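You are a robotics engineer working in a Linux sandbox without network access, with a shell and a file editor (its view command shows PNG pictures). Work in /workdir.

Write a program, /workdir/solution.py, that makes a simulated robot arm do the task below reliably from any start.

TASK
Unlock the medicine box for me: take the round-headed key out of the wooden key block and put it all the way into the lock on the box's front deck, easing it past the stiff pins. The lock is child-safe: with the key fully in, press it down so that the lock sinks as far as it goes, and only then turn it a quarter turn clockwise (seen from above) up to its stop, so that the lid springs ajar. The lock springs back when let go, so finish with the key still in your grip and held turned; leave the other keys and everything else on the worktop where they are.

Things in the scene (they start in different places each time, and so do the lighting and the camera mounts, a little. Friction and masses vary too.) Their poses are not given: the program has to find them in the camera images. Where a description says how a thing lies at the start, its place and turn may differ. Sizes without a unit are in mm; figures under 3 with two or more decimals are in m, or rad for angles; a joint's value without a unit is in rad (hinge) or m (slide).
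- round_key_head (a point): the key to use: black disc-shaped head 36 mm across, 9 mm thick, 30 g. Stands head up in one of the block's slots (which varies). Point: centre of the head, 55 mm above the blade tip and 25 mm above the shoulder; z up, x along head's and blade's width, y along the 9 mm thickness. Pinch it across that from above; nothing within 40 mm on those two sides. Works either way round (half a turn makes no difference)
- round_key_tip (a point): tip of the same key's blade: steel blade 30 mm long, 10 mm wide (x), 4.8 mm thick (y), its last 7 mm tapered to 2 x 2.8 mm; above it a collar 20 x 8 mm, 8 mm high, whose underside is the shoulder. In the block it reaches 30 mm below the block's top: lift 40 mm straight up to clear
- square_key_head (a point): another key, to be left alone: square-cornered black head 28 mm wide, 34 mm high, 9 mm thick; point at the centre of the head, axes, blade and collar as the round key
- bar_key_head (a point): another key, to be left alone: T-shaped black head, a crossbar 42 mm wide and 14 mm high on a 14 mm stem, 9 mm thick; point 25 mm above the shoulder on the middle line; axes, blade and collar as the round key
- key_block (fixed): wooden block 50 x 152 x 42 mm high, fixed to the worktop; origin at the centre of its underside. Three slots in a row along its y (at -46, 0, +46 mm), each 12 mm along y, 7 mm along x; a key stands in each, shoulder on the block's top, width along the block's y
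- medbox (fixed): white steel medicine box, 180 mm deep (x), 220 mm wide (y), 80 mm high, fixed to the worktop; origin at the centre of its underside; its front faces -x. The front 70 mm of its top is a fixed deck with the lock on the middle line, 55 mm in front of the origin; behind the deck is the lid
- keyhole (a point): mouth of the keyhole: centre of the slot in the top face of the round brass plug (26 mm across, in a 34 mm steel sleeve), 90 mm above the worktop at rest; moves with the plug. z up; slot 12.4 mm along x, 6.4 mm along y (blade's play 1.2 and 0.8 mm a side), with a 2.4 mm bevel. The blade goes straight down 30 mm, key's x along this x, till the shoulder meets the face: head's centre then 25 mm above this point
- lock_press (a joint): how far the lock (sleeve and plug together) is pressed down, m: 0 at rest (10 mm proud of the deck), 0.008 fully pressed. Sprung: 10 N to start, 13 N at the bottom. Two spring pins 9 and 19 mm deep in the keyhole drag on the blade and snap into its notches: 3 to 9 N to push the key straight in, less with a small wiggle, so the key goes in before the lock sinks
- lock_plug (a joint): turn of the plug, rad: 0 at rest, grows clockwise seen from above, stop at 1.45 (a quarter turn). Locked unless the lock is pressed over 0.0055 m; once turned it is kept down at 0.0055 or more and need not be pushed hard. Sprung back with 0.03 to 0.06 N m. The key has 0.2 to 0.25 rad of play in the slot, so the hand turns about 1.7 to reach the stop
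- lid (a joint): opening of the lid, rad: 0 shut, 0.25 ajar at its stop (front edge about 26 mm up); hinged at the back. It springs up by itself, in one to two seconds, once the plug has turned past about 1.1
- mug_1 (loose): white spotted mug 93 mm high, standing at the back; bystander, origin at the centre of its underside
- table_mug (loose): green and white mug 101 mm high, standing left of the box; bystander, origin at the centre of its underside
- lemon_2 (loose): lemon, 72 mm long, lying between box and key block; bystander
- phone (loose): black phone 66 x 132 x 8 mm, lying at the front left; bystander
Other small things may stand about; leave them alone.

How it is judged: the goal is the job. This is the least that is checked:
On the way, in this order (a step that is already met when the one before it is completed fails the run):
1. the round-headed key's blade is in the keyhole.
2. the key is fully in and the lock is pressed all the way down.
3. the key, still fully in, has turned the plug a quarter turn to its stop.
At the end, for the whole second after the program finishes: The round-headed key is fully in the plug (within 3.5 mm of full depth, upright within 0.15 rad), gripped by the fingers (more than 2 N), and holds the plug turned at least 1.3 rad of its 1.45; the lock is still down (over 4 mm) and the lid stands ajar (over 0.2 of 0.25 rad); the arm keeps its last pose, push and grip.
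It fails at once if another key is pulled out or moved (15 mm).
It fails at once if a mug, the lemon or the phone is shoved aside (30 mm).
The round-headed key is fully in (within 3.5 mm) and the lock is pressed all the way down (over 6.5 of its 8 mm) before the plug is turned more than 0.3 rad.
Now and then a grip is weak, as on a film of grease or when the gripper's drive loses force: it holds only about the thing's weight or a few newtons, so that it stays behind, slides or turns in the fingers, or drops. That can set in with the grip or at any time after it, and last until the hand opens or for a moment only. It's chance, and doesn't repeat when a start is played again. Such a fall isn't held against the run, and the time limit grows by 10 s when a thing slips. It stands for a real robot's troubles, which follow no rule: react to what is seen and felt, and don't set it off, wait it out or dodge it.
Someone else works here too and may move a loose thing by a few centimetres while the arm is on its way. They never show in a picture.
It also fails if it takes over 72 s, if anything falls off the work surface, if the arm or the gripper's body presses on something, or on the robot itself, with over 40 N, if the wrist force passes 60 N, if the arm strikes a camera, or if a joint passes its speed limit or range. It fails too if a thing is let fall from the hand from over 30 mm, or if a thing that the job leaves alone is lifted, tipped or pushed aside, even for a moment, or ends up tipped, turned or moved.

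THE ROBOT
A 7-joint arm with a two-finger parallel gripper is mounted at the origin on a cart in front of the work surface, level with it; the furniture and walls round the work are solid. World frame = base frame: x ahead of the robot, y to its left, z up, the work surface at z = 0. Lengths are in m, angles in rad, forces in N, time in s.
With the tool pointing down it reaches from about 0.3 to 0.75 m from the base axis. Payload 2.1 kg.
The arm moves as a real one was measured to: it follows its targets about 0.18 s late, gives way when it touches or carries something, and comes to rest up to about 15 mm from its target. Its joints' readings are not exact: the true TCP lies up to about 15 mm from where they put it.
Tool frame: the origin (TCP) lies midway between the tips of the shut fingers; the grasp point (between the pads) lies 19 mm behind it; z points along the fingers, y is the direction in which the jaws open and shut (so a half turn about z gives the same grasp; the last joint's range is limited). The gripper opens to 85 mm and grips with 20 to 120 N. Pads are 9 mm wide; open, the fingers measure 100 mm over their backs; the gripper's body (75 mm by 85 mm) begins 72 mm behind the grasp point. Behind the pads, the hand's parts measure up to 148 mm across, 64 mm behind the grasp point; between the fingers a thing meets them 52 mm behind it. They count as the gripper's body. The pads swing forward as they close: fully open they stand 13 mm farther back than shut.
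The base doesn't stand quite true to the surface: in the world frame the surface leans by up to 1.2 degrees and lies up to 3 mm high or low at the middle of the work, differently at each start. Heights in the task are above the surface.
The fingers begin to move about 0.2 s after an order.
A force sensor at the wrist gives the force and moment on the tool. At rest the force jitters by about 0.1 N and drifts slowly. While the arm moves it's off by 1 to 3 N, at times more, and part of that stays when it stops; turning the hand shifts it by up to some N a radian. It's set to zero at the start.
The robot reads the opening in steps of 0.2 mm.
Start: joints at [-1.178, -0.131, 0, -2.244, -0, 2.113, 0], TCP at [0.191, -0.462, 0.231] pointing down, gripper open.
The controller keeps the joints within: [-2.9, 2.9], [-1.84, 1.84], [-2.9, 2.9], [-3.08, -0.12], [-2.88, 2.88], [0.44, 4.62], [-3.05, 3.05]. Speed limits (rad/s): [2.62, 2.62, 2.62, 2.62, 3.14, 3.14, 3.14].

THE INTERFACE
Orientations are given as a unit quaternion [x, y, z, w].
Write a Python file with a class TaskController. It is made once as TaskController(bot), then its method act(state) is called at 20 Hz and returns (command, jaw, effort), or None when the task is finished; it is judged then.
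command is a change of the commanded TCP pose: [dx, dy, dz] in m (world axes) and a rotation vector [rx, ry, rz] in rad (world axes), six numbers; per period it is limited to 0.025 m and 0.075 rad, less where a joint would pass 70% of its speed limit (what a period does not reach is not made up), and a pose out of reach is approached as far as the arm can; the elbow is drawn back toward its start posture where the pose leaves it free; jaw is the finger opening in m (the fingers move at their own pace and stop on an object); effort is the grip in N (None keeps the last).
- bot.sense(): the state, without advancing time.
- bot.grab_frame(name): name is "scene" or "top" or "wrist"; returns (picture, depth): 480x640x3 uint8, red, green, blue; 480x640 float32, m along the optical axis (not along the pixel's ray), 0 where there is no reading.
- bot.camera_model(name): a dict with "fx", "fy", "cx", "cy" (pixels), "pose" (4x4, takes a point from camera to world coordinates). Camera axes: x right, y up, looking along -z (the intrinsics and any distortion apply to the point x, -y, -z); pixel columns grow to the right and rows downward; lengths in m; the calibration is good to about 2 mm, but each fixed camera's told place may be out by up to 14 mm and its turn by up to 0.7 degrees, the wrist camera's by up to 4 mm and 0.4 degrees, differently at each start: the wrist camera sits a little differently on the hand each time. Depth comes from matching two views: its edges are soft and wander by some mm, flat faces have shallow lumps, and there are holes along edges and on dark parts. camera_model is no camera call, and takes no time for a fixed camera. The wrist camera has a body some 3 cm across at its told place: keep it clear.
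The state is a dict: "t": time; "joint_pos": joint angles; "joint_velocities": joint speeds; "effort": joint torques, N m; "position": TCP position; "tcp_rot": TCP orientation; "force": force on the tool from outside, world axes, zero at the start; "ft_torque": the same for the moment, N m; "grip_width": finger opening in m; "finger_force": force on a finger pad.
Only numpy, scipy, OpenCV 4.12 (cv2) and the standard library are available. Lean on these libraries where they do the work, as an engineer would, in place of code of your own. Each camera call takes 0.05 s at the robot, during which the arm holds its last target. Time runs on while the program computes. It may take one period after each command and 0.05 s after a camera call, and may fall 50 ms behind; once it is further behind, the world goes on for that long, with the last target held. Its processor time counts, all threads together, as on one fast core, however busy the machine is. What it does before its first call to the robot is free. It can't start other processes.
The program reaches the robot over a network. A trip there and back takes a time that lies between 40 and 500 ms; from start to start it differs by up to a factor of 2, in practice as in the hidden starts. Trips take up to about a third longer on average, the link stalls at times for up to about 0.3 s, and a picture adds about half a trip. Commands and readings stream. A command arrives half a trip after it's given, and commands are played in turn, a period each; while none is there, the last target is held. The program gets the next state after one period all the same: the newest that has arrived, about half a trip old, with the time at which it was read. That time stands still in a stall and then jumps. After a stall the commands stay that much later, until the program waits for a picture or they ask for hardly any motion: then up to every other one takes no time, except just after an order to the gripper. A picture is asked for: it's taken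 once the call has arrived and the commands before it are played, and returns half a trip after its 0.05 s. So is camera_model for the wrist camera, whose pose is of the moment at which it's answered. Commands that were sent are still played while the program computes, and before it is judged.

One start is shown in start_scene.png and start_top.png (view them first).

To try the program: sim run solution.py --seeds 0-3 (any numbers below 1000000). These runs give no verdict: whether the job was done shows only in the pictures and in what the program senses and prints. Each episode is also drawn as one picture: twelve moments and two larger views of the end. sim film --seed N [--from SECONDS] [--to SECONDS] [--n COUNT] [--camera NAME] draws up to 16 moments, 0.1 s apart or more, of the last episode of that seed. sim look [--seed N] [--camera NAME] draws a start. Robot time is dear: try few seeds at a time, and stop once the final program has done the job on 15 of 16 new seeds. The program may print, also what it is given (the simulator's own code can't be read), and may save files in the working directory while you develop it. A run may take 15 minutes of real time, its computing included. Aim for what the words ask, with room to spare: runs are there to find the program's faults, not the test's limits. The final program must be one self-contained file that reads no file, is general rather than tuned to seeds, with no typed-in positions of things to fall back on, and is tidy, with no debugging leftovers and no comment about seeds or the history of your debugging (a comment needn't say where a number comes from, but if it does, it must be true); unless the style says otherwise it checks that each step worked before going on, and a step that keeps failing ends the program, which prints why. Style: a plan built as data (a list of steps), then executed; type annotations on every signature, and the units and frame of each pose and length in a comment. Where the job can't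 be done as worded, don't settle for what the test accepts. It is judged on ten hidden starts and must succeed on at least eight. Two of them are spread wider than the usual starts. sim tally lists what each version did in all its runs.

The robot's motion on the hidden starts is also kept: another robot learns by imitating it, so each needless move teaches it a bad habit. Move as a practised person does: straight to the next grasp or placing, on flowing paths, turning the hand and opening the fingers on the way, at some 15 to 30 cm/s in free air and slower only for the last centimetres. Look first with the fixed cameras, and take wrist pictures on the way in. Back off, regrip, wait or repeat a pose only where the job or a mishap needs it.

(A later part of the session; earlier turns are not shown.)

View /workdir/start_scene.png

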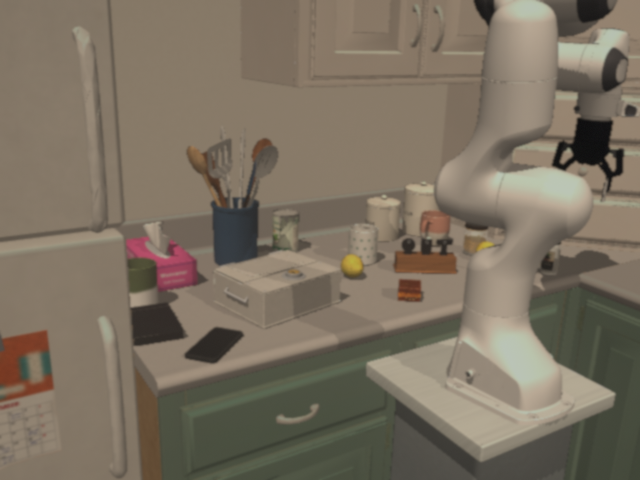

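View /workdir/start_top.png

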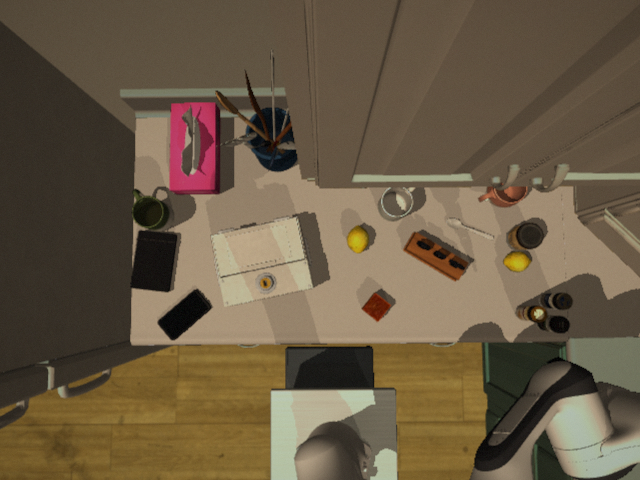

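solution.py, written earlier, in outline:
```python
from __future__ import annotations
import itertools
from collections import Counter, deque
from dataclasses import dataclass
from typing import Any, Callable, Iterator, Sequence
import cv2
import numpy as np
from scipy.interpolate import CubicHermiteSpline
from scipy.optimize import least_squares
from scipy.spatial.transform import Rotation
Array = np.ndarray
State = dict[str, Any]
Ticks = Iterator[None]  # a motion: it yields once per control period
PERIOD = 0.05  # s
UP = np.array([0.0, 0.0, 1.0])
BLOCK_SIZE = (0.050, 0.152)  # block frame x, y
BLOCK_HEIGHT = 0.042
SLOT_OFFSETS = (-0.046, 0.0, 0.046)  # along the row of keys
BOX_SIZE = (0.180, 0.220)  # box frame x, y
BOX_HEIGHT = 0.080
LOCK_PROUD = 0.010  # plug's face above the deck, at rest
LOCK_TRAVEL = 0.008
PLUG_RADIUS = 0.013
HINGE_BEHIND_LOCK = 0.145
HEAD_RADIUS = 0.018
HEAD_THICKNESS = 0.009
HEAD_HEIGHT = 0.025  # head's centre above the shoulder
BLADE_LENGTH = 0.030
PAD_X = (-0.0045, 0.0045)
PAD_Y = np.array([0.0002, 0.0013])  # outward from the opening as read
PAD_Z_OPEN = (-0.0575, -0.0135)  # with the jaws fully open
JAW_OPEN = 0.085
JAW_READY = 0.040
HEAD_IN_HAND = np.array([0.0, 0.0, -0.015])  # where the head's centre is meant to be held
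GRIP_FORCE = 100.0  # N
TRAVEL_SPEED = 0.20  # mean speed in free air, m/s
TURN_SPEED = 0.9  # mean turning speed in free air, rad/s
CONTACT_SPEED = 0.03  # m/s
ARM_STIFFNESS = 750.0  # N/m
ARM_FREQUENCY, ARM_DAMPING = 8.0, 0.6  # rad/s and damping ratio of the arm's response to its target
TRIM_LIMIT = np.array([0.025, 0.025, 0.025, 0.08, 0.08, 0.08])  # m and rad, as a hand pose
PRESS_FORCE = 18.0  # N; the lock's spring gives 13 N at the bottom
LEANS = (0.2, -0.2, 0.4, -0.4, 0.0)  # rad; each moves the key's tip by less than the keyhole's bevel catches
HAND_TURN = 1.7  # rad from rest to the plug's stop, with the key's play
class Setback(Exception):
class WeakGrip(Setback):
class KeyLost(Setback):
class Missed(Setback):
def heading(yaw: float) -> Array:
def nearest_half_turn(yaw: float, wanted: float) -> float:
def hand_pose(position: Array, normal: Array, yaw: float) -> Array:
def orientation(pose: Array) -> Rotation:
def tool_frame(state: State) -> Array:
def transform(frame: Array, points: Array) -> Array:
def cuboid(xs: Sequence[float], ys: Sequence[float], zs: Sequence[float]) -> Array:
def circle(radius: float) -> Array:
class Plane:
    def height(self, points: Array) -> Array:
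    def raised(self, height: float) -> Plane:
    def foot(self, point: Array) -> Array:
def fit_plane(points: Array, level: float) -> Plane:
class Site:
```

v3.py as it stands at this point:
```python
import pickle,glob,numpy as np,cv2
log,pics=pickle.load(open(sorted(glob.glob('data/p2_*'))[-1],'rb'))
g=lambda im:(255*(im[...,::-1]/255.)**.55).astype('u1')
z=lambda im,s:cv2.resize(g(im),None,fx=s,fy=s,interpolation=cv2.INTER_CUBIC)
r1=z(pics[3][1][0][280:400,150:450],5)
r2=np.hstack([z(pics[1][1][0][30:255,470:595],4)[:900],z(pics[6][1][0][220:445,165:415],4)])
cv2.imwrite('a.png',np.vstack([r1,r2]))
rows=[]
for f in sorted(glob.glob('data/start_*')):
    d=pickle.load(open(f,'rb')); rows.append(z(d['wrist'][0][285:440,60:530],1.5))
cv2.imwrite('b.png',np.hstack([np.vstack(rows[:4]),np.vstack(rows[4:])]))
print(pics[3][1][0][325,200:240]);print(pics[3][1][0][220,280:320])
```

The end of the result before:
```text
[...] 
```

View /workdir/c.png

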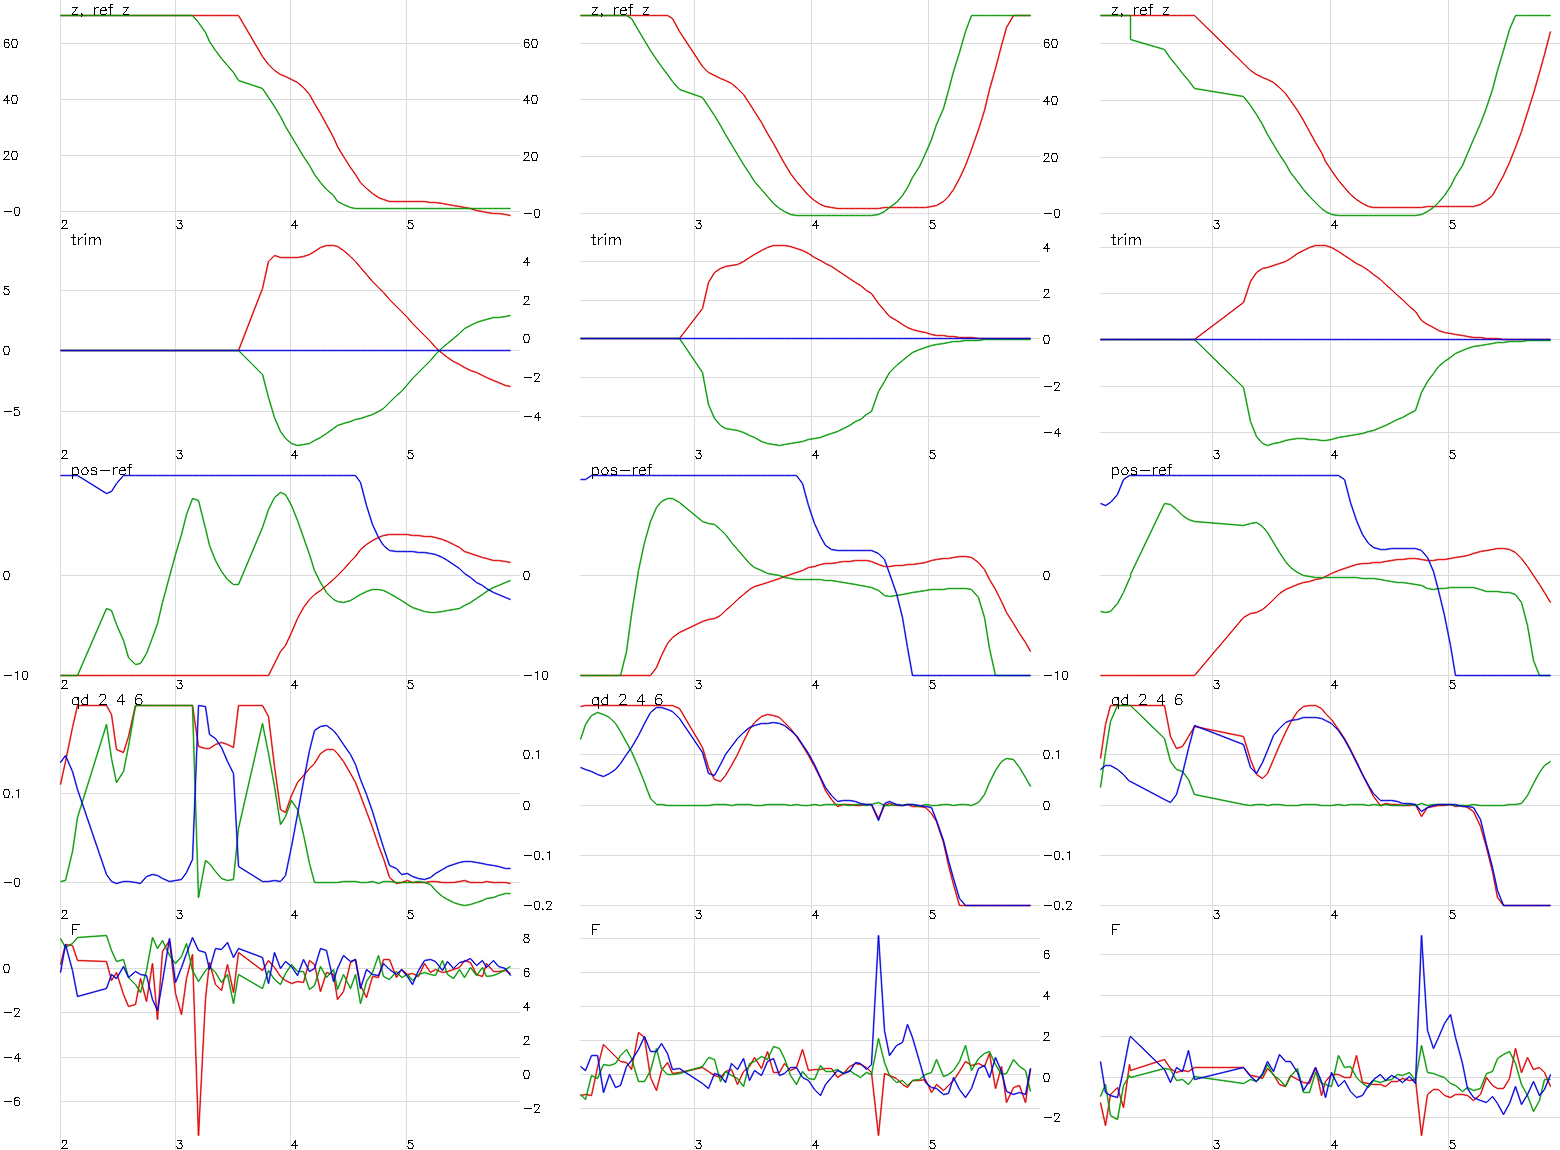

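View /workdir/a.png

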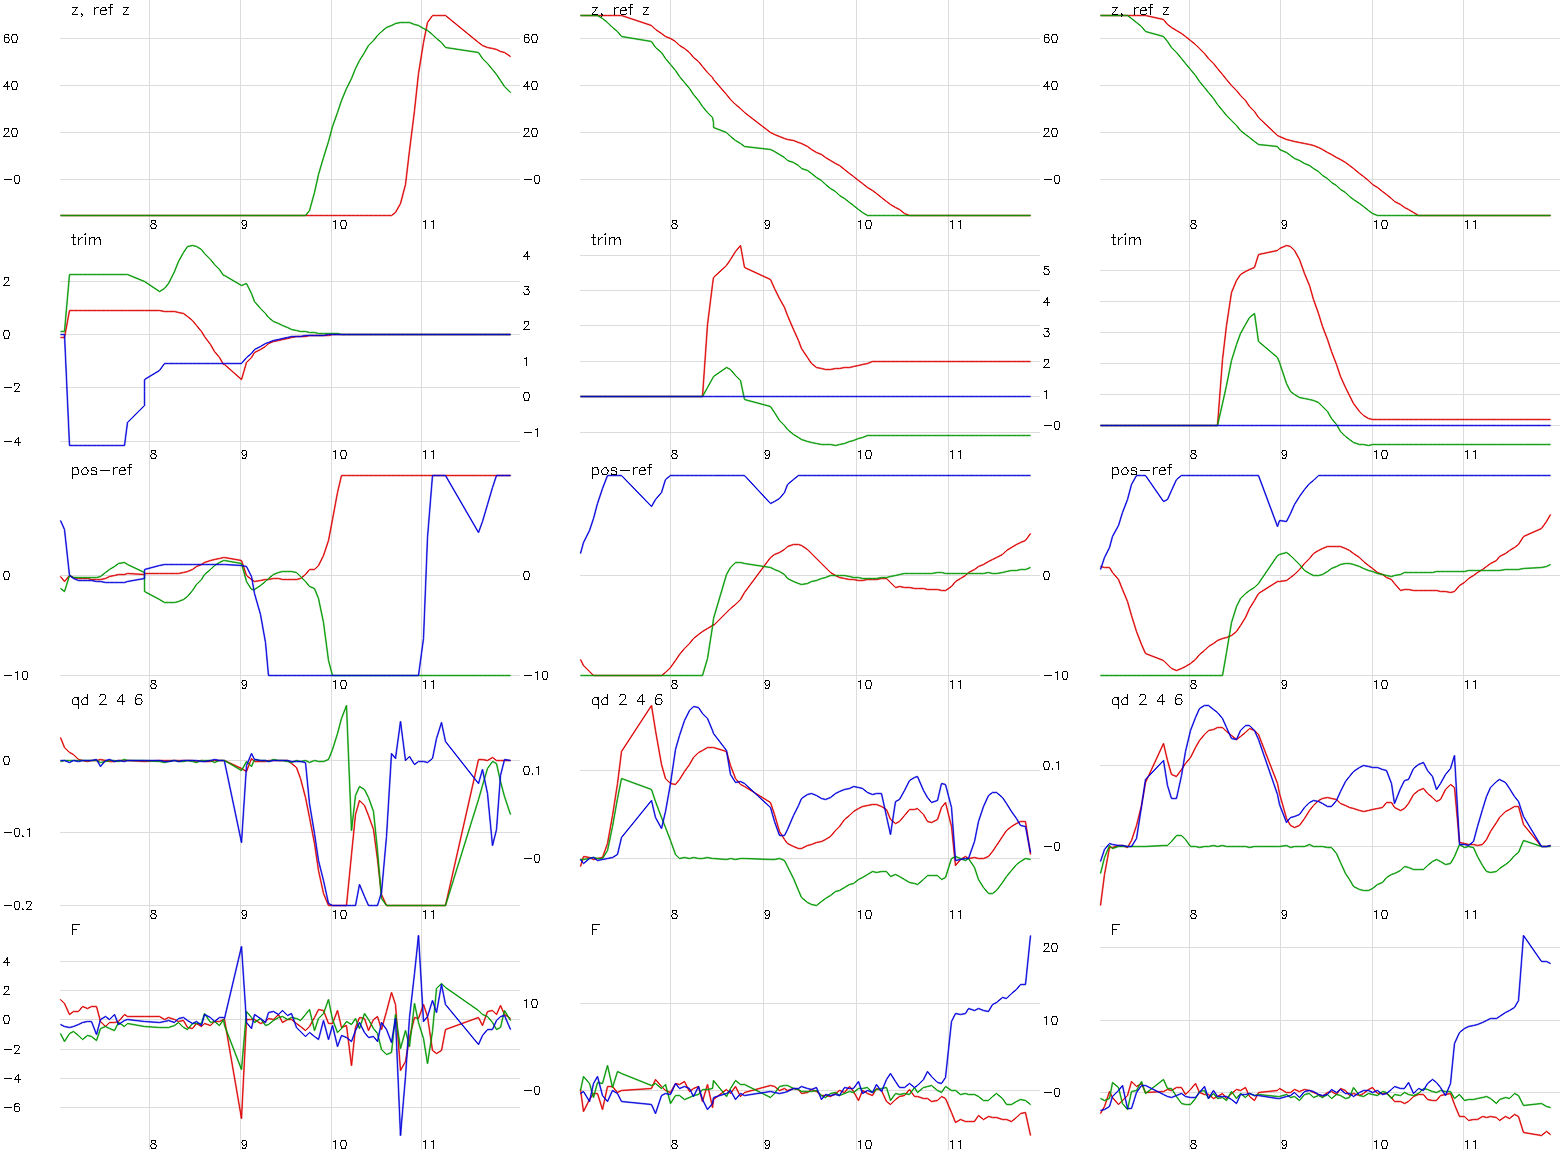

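```bash
cd /workdir; sim film --seed 16 --from 9.7 --to 11.2 --n 6 --camera scene; python3 - <<'E'
import pickle,glob,numpy as np
np.set_printoptions(precision=3,suppress=True,linewidth=200)
for f in sorted(glob.glob('data/run_*')):
    L=pickle.load(open(f,'rb')); print(f,L['block']['point'],round(L['block']['yaw'],2),L['lock']['point'],round(L['lock']['yaw'],2), max(l['position'][0] for l in L['log']).round(3))
L=pickle.load(open('data/run_215028020671.pkl','rb'))
for l in L['log']:
    if 2.9<l['t']<3.8 or 9.9<l['t']<11.3: print('%.2f'%l['t'],l['position'],l['ref'][:3],l['joint_velocities'],l['effort'],l['force'].round(1))
print(l['joint_pos'])
E
```

```text
picture: /workdir/pics/part_0_16.png
data/run_214263597246.pkl [ 0.499 -0.273  0.047] -1.74 [0.507 0.147 0.095] 0.22 0.513
data/run_214265986854.pkl [ 0.455 -0.263  0.044] -1.53 [0.439 0.116 0.097] -0.25 0.462
data/run_214570518329.pkl [ 0.34  -0.313  0.041] -1.73 [0.443 0.115 0.096] -0.09 0.449
data/run_214571664691.pkl [ 0.472 -0.21   0.042] -1.82 [0.416 0.119 0.09 ] 0.04 0.477
data/run_214577678887.pkl [ 0.435 -0.339  0.053] -1.7 [0.464 0.092 0.098] -0.22 0.468
data/run_214580238870.pkl [ 0.476 -0.258  0.044] -1.83 [0.454 0.191 0.096] -0.23 0.493
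data/run_214787621312.pkl [ 0.488 -0.261  0.043] -1.71 [0.453 0.092 0.096] -0.14 0.5
data/run_214789353598.pkl [ 0.389 -0.365  0.049] -1.67 [0.422 0.106 0.098] -0.05 0.429
data/run_214794002965.pkl [ 0.343 -0.344  0.05 ] -1.78 [0.478 0.254 0.093] -0.08 0.486
data/run_214807840895.pkl [ 0.444 -0.217  0.049] -1.3 [0.447 0.156 0.095] 0.14 0.459
data/run_214833434124.pkl [ 0.447 -0.207  0.048] -1.67 [0.465 0.209 0.093] -0.2 0.47
data/run_214839259266.pkl [ 0.426 -0.179  0.048] -1.62 [0.43  0.112 0.099] -0.05 0.436
data/run_214842096542.pkl [ 0.399 -0.285  0.046] -1.77 [0.457 0.121 0.091] -0.24 0.459
data/run_214849515649.pkl [ 0.473 -0.256  0.046] -2.23 [0.472 0.184 0.096] -0.11 0.482
data/run_214874067406.pkl [ 0.405 -0.191  0.046] -1.64 [0.477 0.15  0.093] 0.2 0.482
data/run_214884065261.pkl [ 0.412 -0.293  0.038] -1.64 [0.465 0.053 0.092] -0.04 0.468
data/run_215012438531.pkl [ 0.424 -0.322  0.043] -1.49 [0.484 0.157 0.098] -0.07 0.488
data/run_215014693512.pkl [ 0.383 -0.277  0.045] -1.51 [0.424 0.134 0.095] -0.22 0.428
data/run_215017585598.pkl [ 0.431 -0.193  0.043] -1.5 [0.449 0.223 0.095] -0.23 0.453
data/run_215028020671.pkl [ 0.541 -0.193  0.05 ] -1.0 [0.442 0.048 0.098] -0.07 0.57
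data/run_215048537299.pkl [ 0.462 -0.188  0.049] -1.28 [0.486 0.213 0.092] 0.03 0.492
data/run_215055956484.pkl [ 0.407 -0.169  0.051] -1.93 [0.43  0.119 0.097] -0.2 0.432
2.95 [ 0.5   -0.232  0.171] [ 0.557 -0.232  0.149] [ 0.249  0.43   0.001  0.421 -0.193  0.001  0.345] [  0.264 -29.274   0.612  23.302  -0.159   2.859   0.529] [1.3 0.6 1.4]
3.00 [ 0.509 -0.23   0.169] [ 0.561 -0.232  0.145] [ 0.23   0.447  0.001  0.436 -0.181  0.001  0.324] [  0.141 -30.093   0.349  23.173  -0.151   2.797   0.499] [-1.1  0.2 -0.6]
3.05 [ 0.517 -0.228  0.167] [ 0.564 -0.232  0.141] [ 0.209  0.454  0.002  0.434 -0.165  0.002  0.301] [  0.088 -30.99    0.088  23.074  -0.162   2.817   0.52 ] [-2.1  0.6  0.1]
3.10 [ 0.525 -0.226  0.164] [ 0.564 -0.232  0.136] [ 0.205  0.449 -0.021  0.418 -0.152  0.011  0.273] [ -0.096 -31.841  -0.006  22.946  -0.154   2.829   0.516] [-0.4  1.2  0.7]
3.15 [ 0.532 -0.224  0.161] [ 0.565 -0.232  0.131] [ 0.206  0.434 -0.054  0.386 -0.135  0.026  0.24 ] [ -0.153 -32.691   0.18   22.838  -0.163   2.826   0.52 ] [ 0.6 -0.1  1.4]
3.20 [ 0.539 -0.225  0.158] [ 0.565 -0.232  0.127] [ 0.096  0.153 -0.142 -0.017 -0.074  0.506  0.1  ] [  2.874 -29.079   2.913  23.518  -0.555   0.824   0.413] [-7.5 -0.6  0.8]
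3.26 [ 0.541 -0.227  0.154] [ 0.565 -0.232  0.124] [ 0.094  0.151 -0.147  0.024 -0.037  0.198  0.059] [  3.674 -30.52    3.8    24.604  -0.502   1.887   0.524] [-1.4 -0.1  0.7]
3.30 [ 0.542 -0.229  0.152] [ 0.565 -0.232  0.12 ] [ 0.096  0.151 -0.145  0.021 -0.038  0.166  0.049] [  4.004 -30.631   4.095  24.411  -0.56    2.038   0.513] [ 0.3  0.1 -0. ]
3.35 [ 0.543 -0.231  0.148] [ 0.565 -0.232  0.117] [ 0.102  0.155 -0.139  0.012 -0.033  0.163  0.038] [  4.15  -30.835   4.276  24.181  -0.603   2.013   0.51 ] [-0.7 -0.2  0.9]
3.40 [ 0.544 -0.232  0.145] [ 0.565 -0.232  0.114] [ 0.106  0.157 -0.134  0.004 -0.029  0.152  0.022] [  4.298 -31.145   4.427  24.213  -0.669   1.919   0.515] [-1.  -0.6  0.9]
3.45 [ 0.544 -0.233  0.141] [ 0.565 -0.232  0.112] [ 0.103  0.156 -0.127  0.001 -0.018  0.136  0.002] [  4.431 -31.475   4.565  24.352  -0.722   1.833   0.531] [ 0.2 -0.3  1.2]
3.50 [ 0.544 -0.233  0.137] [ 0.565 -0.232  0.109] [ 0.102  0.152 -0.122  0.003 -0.014  0.122  0.001] [  4.553 -31.803   4.695  24.377  -0.748   1.785   0.479] [-1.1 -1.6  0.5]
3.55 [ 0.544 -0.233  0.133] [ 0.565 -0.233  0.106] [ 0.122  0.2   -0.106  0.06  -0.036  0.017  0.004] [  3.927 -33.128   4.191  24.363  -0.577   2.293   0.527] [ 0.7 -0.3  0.9]
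3.76 [ 0.551 -0.228  0.115] [ 0.565 -0.233  0.104] [ 0.139  0.241 -0.037  0.179 -0.047  0.     0.065] [  0.159 -37.957   1.33   22.995  -0.199   2.431   0.525] [-0.1 -0.9  0.5]
9.92 [ 0.565 -0.231  0.077] [ 0.563 -0.227  0.147] [ 0.004 -0.184 -0.002 -0.     0.012 -0.166 -0.016] [  0.609 -43.026   0.087  22.694   1.678   2.15   -0.536] [ 0.7  0.4 -0.1]
9.97 [ 0.565 -0.231  0.082] [ 0.561 -0.223  0.154] [ 0.004 -0.211 -0.004  0.002  0.01  -0.197 -0.016] [  0.589 -42.578   0.078  22.844   1.686   2.108  -0.534] [-0.2  1.4 -1.3]
10.02 [ 0.565 -0.232  0.088] [ 0.559 -0.218  0.16 ] [ 0.005 -0.232 -0.004  0.016  0.008 -0.223 -0.016] [  0.664 -42.025   0.097  22.841   1.737   2.021  -0.517] [-0.2  0.  -0.3]
10.07 [ 0.565 -0.232  0.095] [ 0.556 -0.212  0.166] [ 0.003 -0.242 -0.005  0.038  0.006 -0.257 -0.017] [  0.721 -41.518   0.147  22.825   1.737   1.962  -0.537] [ 0.6 -0.9 -1.8]
10.12 [ 0.565 -0.232  0.102] [ 0.553 -0.204  0.171] [ 0.003 -0.249 -0.005  0.059  0.007 -0.296 -0.018] [  0.769 -41.1     0.178  22.858   1.761   1.955  -0.535] [-0.5 -0.6 -1. ]
10.17 [ 0.564 -0.232  0.109] [ 0.549 -0.196  0.176] [ 0.004 -0.251 -0.002  0.077  0.01  -0.325 -0.022] [  0.856 -40.729   0.193  22.881   1.743   1.956  -0.531] [-0.4 -0.1 -1.2]
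10.22 [ 0.562 -0.232  0.117] [ 0.545 -0.187  0.181] [ 0.007 -0.13  -0.015 -0.097  0.039 -0.352 -0.051] [  1.213 -45.663   0.726  28.103   1.801   3.872  -0.529] [-3.1 -0.3 -1.4]
10.27 [ 0.558 -0.23   0.117] [ 0.541 -0.177  0.185] [-0.    -0.074 -0.004 -0.048  0.006 -0.23  -0.09 ] [  1.832 -47.472   1.259  28.543   1.758   3.273  -0.568] [-0.5  0.1 -0.7]
10.32 [ 0.555 -0.229  0.117] [ 0.536 -0.167  0.188] [-0.    -0.055 -0.001 -0.036  0.002 -0.172 -0.155] [  2.611 -49.418   2.14   29.226   1.765   3.166  -0.57 ] [ 0.2 -0.6 -0.2]
10.37 [ 0.553 -0.228  0.117] [ 0.531 -0.156  0.192] [ 0.003 -0.062 -0.001 -0.04   0.016 -0.188 -0.234] [  3.582 -51.28    3.248  30.004   1.692   3.364  -0.578] [ 0.1  0.4 -0.9]
10.42 [ 0.55  -0.227  0.117] [ 0.526 -0.145  0.194] [ 0.01  -0.075  0.    -0.051  0.045 -0.231 -0.326] [  4.704 -53.078   4.545  30.748   1.518   3.736  -0.558] [-0.7  0.  -1.2]
10.47 [ 0.546 -0.225  0.118] [ 0.521 -0.133  0.197] [ 0.02  -0.095  0.001 -0.07   0.063 -0.256 -0.421] [  5.895 -54.727   5.985  31.394   1.326   4.162  -0.577] [ 0.  -0.6 -1.2]
10.52 [ 0.542 -0.221  0.118] [ 0.515 -0.121  0.199] [ 0.038 -0.137  0.012 -0.124  0.059 -0.229 -0.493] [  6.592 -55.92    6.958  32.101   1.313   4.366  -0.517] [ 0.2 -0.9 -1.5]
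10.56 [ 0.539 -0.218  0.119] [ 0.51  -0.109  0.201] [ 0.047 -0.185  0.044 -0.19   0.055 -0.182 -0.542] [  7.033 -56.636   7.407  32.682   1.307   4.466  -0.47 ] [-0.7 -2.  -0.2]
10.62 [ 0.534 -0.211  0.12 ] [ 0.505 -0.097  0.202] [ 0.066 -0.264  0.087 -0.298  0.05  -0.105 -0.584] [  7.383 -57.137   7.732  33.375   1.27    4.64   -0.458] [ 0.6 -2.4 -0.6]
10.67 [ 0.531 -0.204  0.121] [ 0.499 -0.085  0.203] [ 0.092 -0.363  0.119 -0.386  0.075  0.011 -0.61 ] [  7.212 -56.375   7.582  33.381   1.361   4.42   -0.413] [ 1.9 -2.2 -1.6]
10.72 [ 0.527 -0.195  0.124] [ 0.494 -0.073  0.204] [ 0.112 -0.484  0.137 -0.505  0.072  0.003 -0.643] [  7.341 -54.915   7.713  33.934   1.128   4.67   -0.457] [1.  0.3 0.1]
10.77 [ 0.522 -0.184  0.127] [ 0.489 -0.062  0.204] [ 0.15  -0.58   0.166 -0.504  0.008  0.054 -0.662] [  7.04  -52.834   7.32   33.375   1.127   4.785  -0.431] [-3.5 -2.  -7.9]
10.82 [ 0.52  -0.173  0.135] [ 0.484 -0.05   0.204] [ 0.215 -0.719  0.206 -0.378 -0.015  0.001 -0.61 ] [  5.406 -46.398   5.714  28.337   1.438   3.632  -0.366] [-2.8 -0.7 -3.9]
10.87 [ 0.524 -0.161  0.15 ] [ 0.479 -0.04   0.204] [ 0.297 -0.827  0.242 -0.275 -0.004  0.006 -0.542] [  2.886 -38.913   3.245  22.151   1.503   2.21   -0.397] [-1.2 -1.8  0.1]
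10.92 [ 0.529 -0.146  0.167] [ 0.475 -0.03   0.204] [ 0.34  -0.884  0.252 -0.32  -0.001 -0.006 -0.51 ] [  0.894 -33.168   1.238  18.745   1.576   1.539  -0.406] [0.2 1.1 3.2]
10.97 [ 0.531 -0.131  0.183] [ 0.47  -0.02   0.203] [ 0.354 -0.893  0.245 -0.425 -0.001 -0.    -0.502] [ -0.389 -29.239  -0.135  17.336   1.572   1.556  -0.428] [ 0.1 -0.2  5.8]
11.02 [ 0.53  -0.114  0.196] [ 0.467 -0.012  0.202] [ 0.351 -0.858  0.227 -0.529  0.    -0.001 -0.503] [ -1.04  -26.643  -0.99   17.353   1.588   1.902  -0.446] [ 1.1 -1.3 -0.1]
11.07 [ 0.525 -0.099  0.205] [ 0.463 -0.004  0.201] [ 0.341 -0.79   0.206 -0.6   -0.001 -0.002 -0.502] [ -1.256 -25.117  -1.39   18.151   1.571   2.38   -0.44 ] [ 0.2 -3.   0.2]
11.12 [ 0.519 -0.084  0.21 ] [0.46  0.002 0.199] [ 0.327 -0.697  0.186 -0.623 -0.     0.004 -0.495] [ -1.107 -24.203  -1.446  19.24    1.505   2.71   -0.427] [-2.1 -0.8  1.3]
11.17 [ 0.511 -0.071  0.212] [0.458 0.008 0.198] [ 0.316 -0.594  0.162 -0.608 -0.     0.031 -0.485] [ -0.888 -23.751  -1.418  20.214   1.532   2.886  -0.473] [-2.3  2.2  0.5]
11.22 [ 0.503 -0.059  0.212] [0.456 0.012 0.196] [ 0.311 -0.49   0.137 -0.564 -0.001  0.053 -0.474] [ -0.722 -23.549  -1.482  21.035   1.705   2.954  -0.467] [-2.1  2.5  2.4]
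11.27 [ 0.496 -0.048  0.211] [0.455 0.016 0.194] [ 0.306 -0.392  0.112 -0.492  0.007  0.026 -0.457] [ -0.589 -23.396  -1.45   21.717   1.896   2.964  -0.459] [-0.6  2.2  1. ]
[ 0.063 -0.084  0.052 -2.586 -0.02   2.517  2.008]
```

View /workdir/pics/part_0_16.png

```bash
cd /workdir; cat > v11.py <<'E'
import pickle,glob,numpy as np,cv2
from solution import *
np.set_printoptions(precision=3,suppress=True,linewidth=200)
out=[]
for f in sorted(glob.glob('data/start_*'))[:8]:
    d=pickle.load(open(f,'rb'))
    im=np.full((700,1400,3),255,'u1')
    for n,col in (('scene',(0,0,255)),('top',(255,0,0))):
        c=View(*d[n],d[n+'_cam'],d[n+'_cam']['pose']).cloud(1).reshape(-1,3)
        c=c[(c[:,2]>.25)&(c[:,2]<1.0)&(c[:,0]>.42)&(c[:,0]<1.0)&(abs(c[:,1])<.5)]
        a=c[(c[:,1]<-.02)&(c[:,1]>-.4)]
        im[np.clip((700-(a[:,2]-.25)*900).astype(int),0,699),((a[:,0]-.4)*900).astype(int)]=col
        im[(600-(c[:,0]-.4)*900).astype(int),np.clip((1000-c[:,1]*800).astype(int),0,1399)]=col
        e=a[(a[:,2]>.45)&(a[:,2]<.6)&(a[:,0]<.7)]
        w=c[(c[:,0]<.7)&(c[:,0]>.55)&(c[:,2]>.45)]
        if len(e): print(n,'front x',np.percentile(e[:,0],[1,10,50]),'bottom z',np.percentile(a[(a[:,0]<.66)&(a[:,0]>.55),2],[.2,1,3]),'ymax',np.percentile(w[:,1],[97,99.5]))
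    for k in range(4,10): cv2.putText(im,'%.1f'%(k/10),(int((k/10-.4)*900),690),0,.5,0); cv2.putText(im,'z%.1f'%(k/10-.1),(0,int(700-(k/10-.35)*900)),0,.5,0)
    for k in range(-4,5): cv2.putText(im,'%.1f'%(k/10),(int(1000-k*80),650),0,.5,0)
    out.append(im)
cv2.imwrite('a.png',out[1])
E
python3 v11.py
```

View /workdir/a.png

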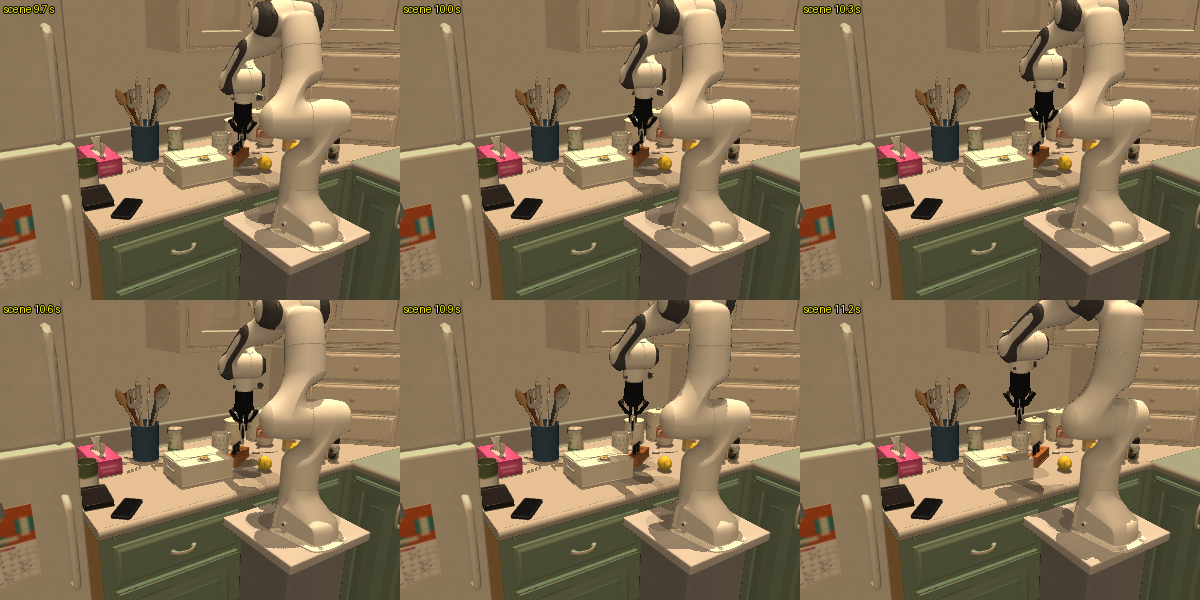

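```text
scene front x [0.554 0.566 0.574] bottom z [0.466 0.47  0.476] ymax [0.07  0.072]
top front x [0.55  0.562 0.566] bottom z [0.469 0.518 0.542] ymax [0.038 0.046]
scene front x [0.551 0.56  0.567] bottom z [0.452 0.456 0.462] ymax [0.04  0.043]
top front x [0.561 0.576 0.581] bottom z [0.461 0.517 0.542] ymax [0.038 0.047]
scene front x [0.573 0.582 0.589] bottom z [0.448 0.454 0.46 ] ymax [0.063 0.066]
top front x [0.557 0.572 0.576] bottom z [0.476 0.514 0.531] ymax [0.059 0.068]
scene front x [0.552 0.564 0.572] bottom z [0.439 0.446 0.452] ymax [0.059 0.062]
top front x [0.563 0.578 0.582] bottom z [0.455 0.519 0.545] ymax [0.035 0.045]
scene front x [0.583 0.59  0.597] bottom z [0.473 0.478 0.484] ymax [0.072 0.076]
top front x [0.567 0.579 0.583] bottom z [0.478 0.525 0.544] ymax [0.045 0.054]
scene front x [0.569 0.581 0.588] bottom z [0.462 0.466 0.471] ymax [0.062 0.065]
top front x [0.552 0.568 0.574] bottom z [0.467 0.507 0.528] ymax [0.032 0.042]
scene front x [0.577 0.583 0.59 ] bottom z [0.463 0.468 0.475] ymax [0.067 0.07 ]
top front x [0.552 0.567 0.573] bottom z [0.452 0.507 0.527] ymax [0.055 0.063]
scene front x [0.537 0.548 0.555] bottom z [0.446 0.45  0.455] ymax [0.052 0.055]
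top front x [0.551 0.565 0.569] bottom z [0.456 0.513 0.538] ymax [0.033 0.041]
```

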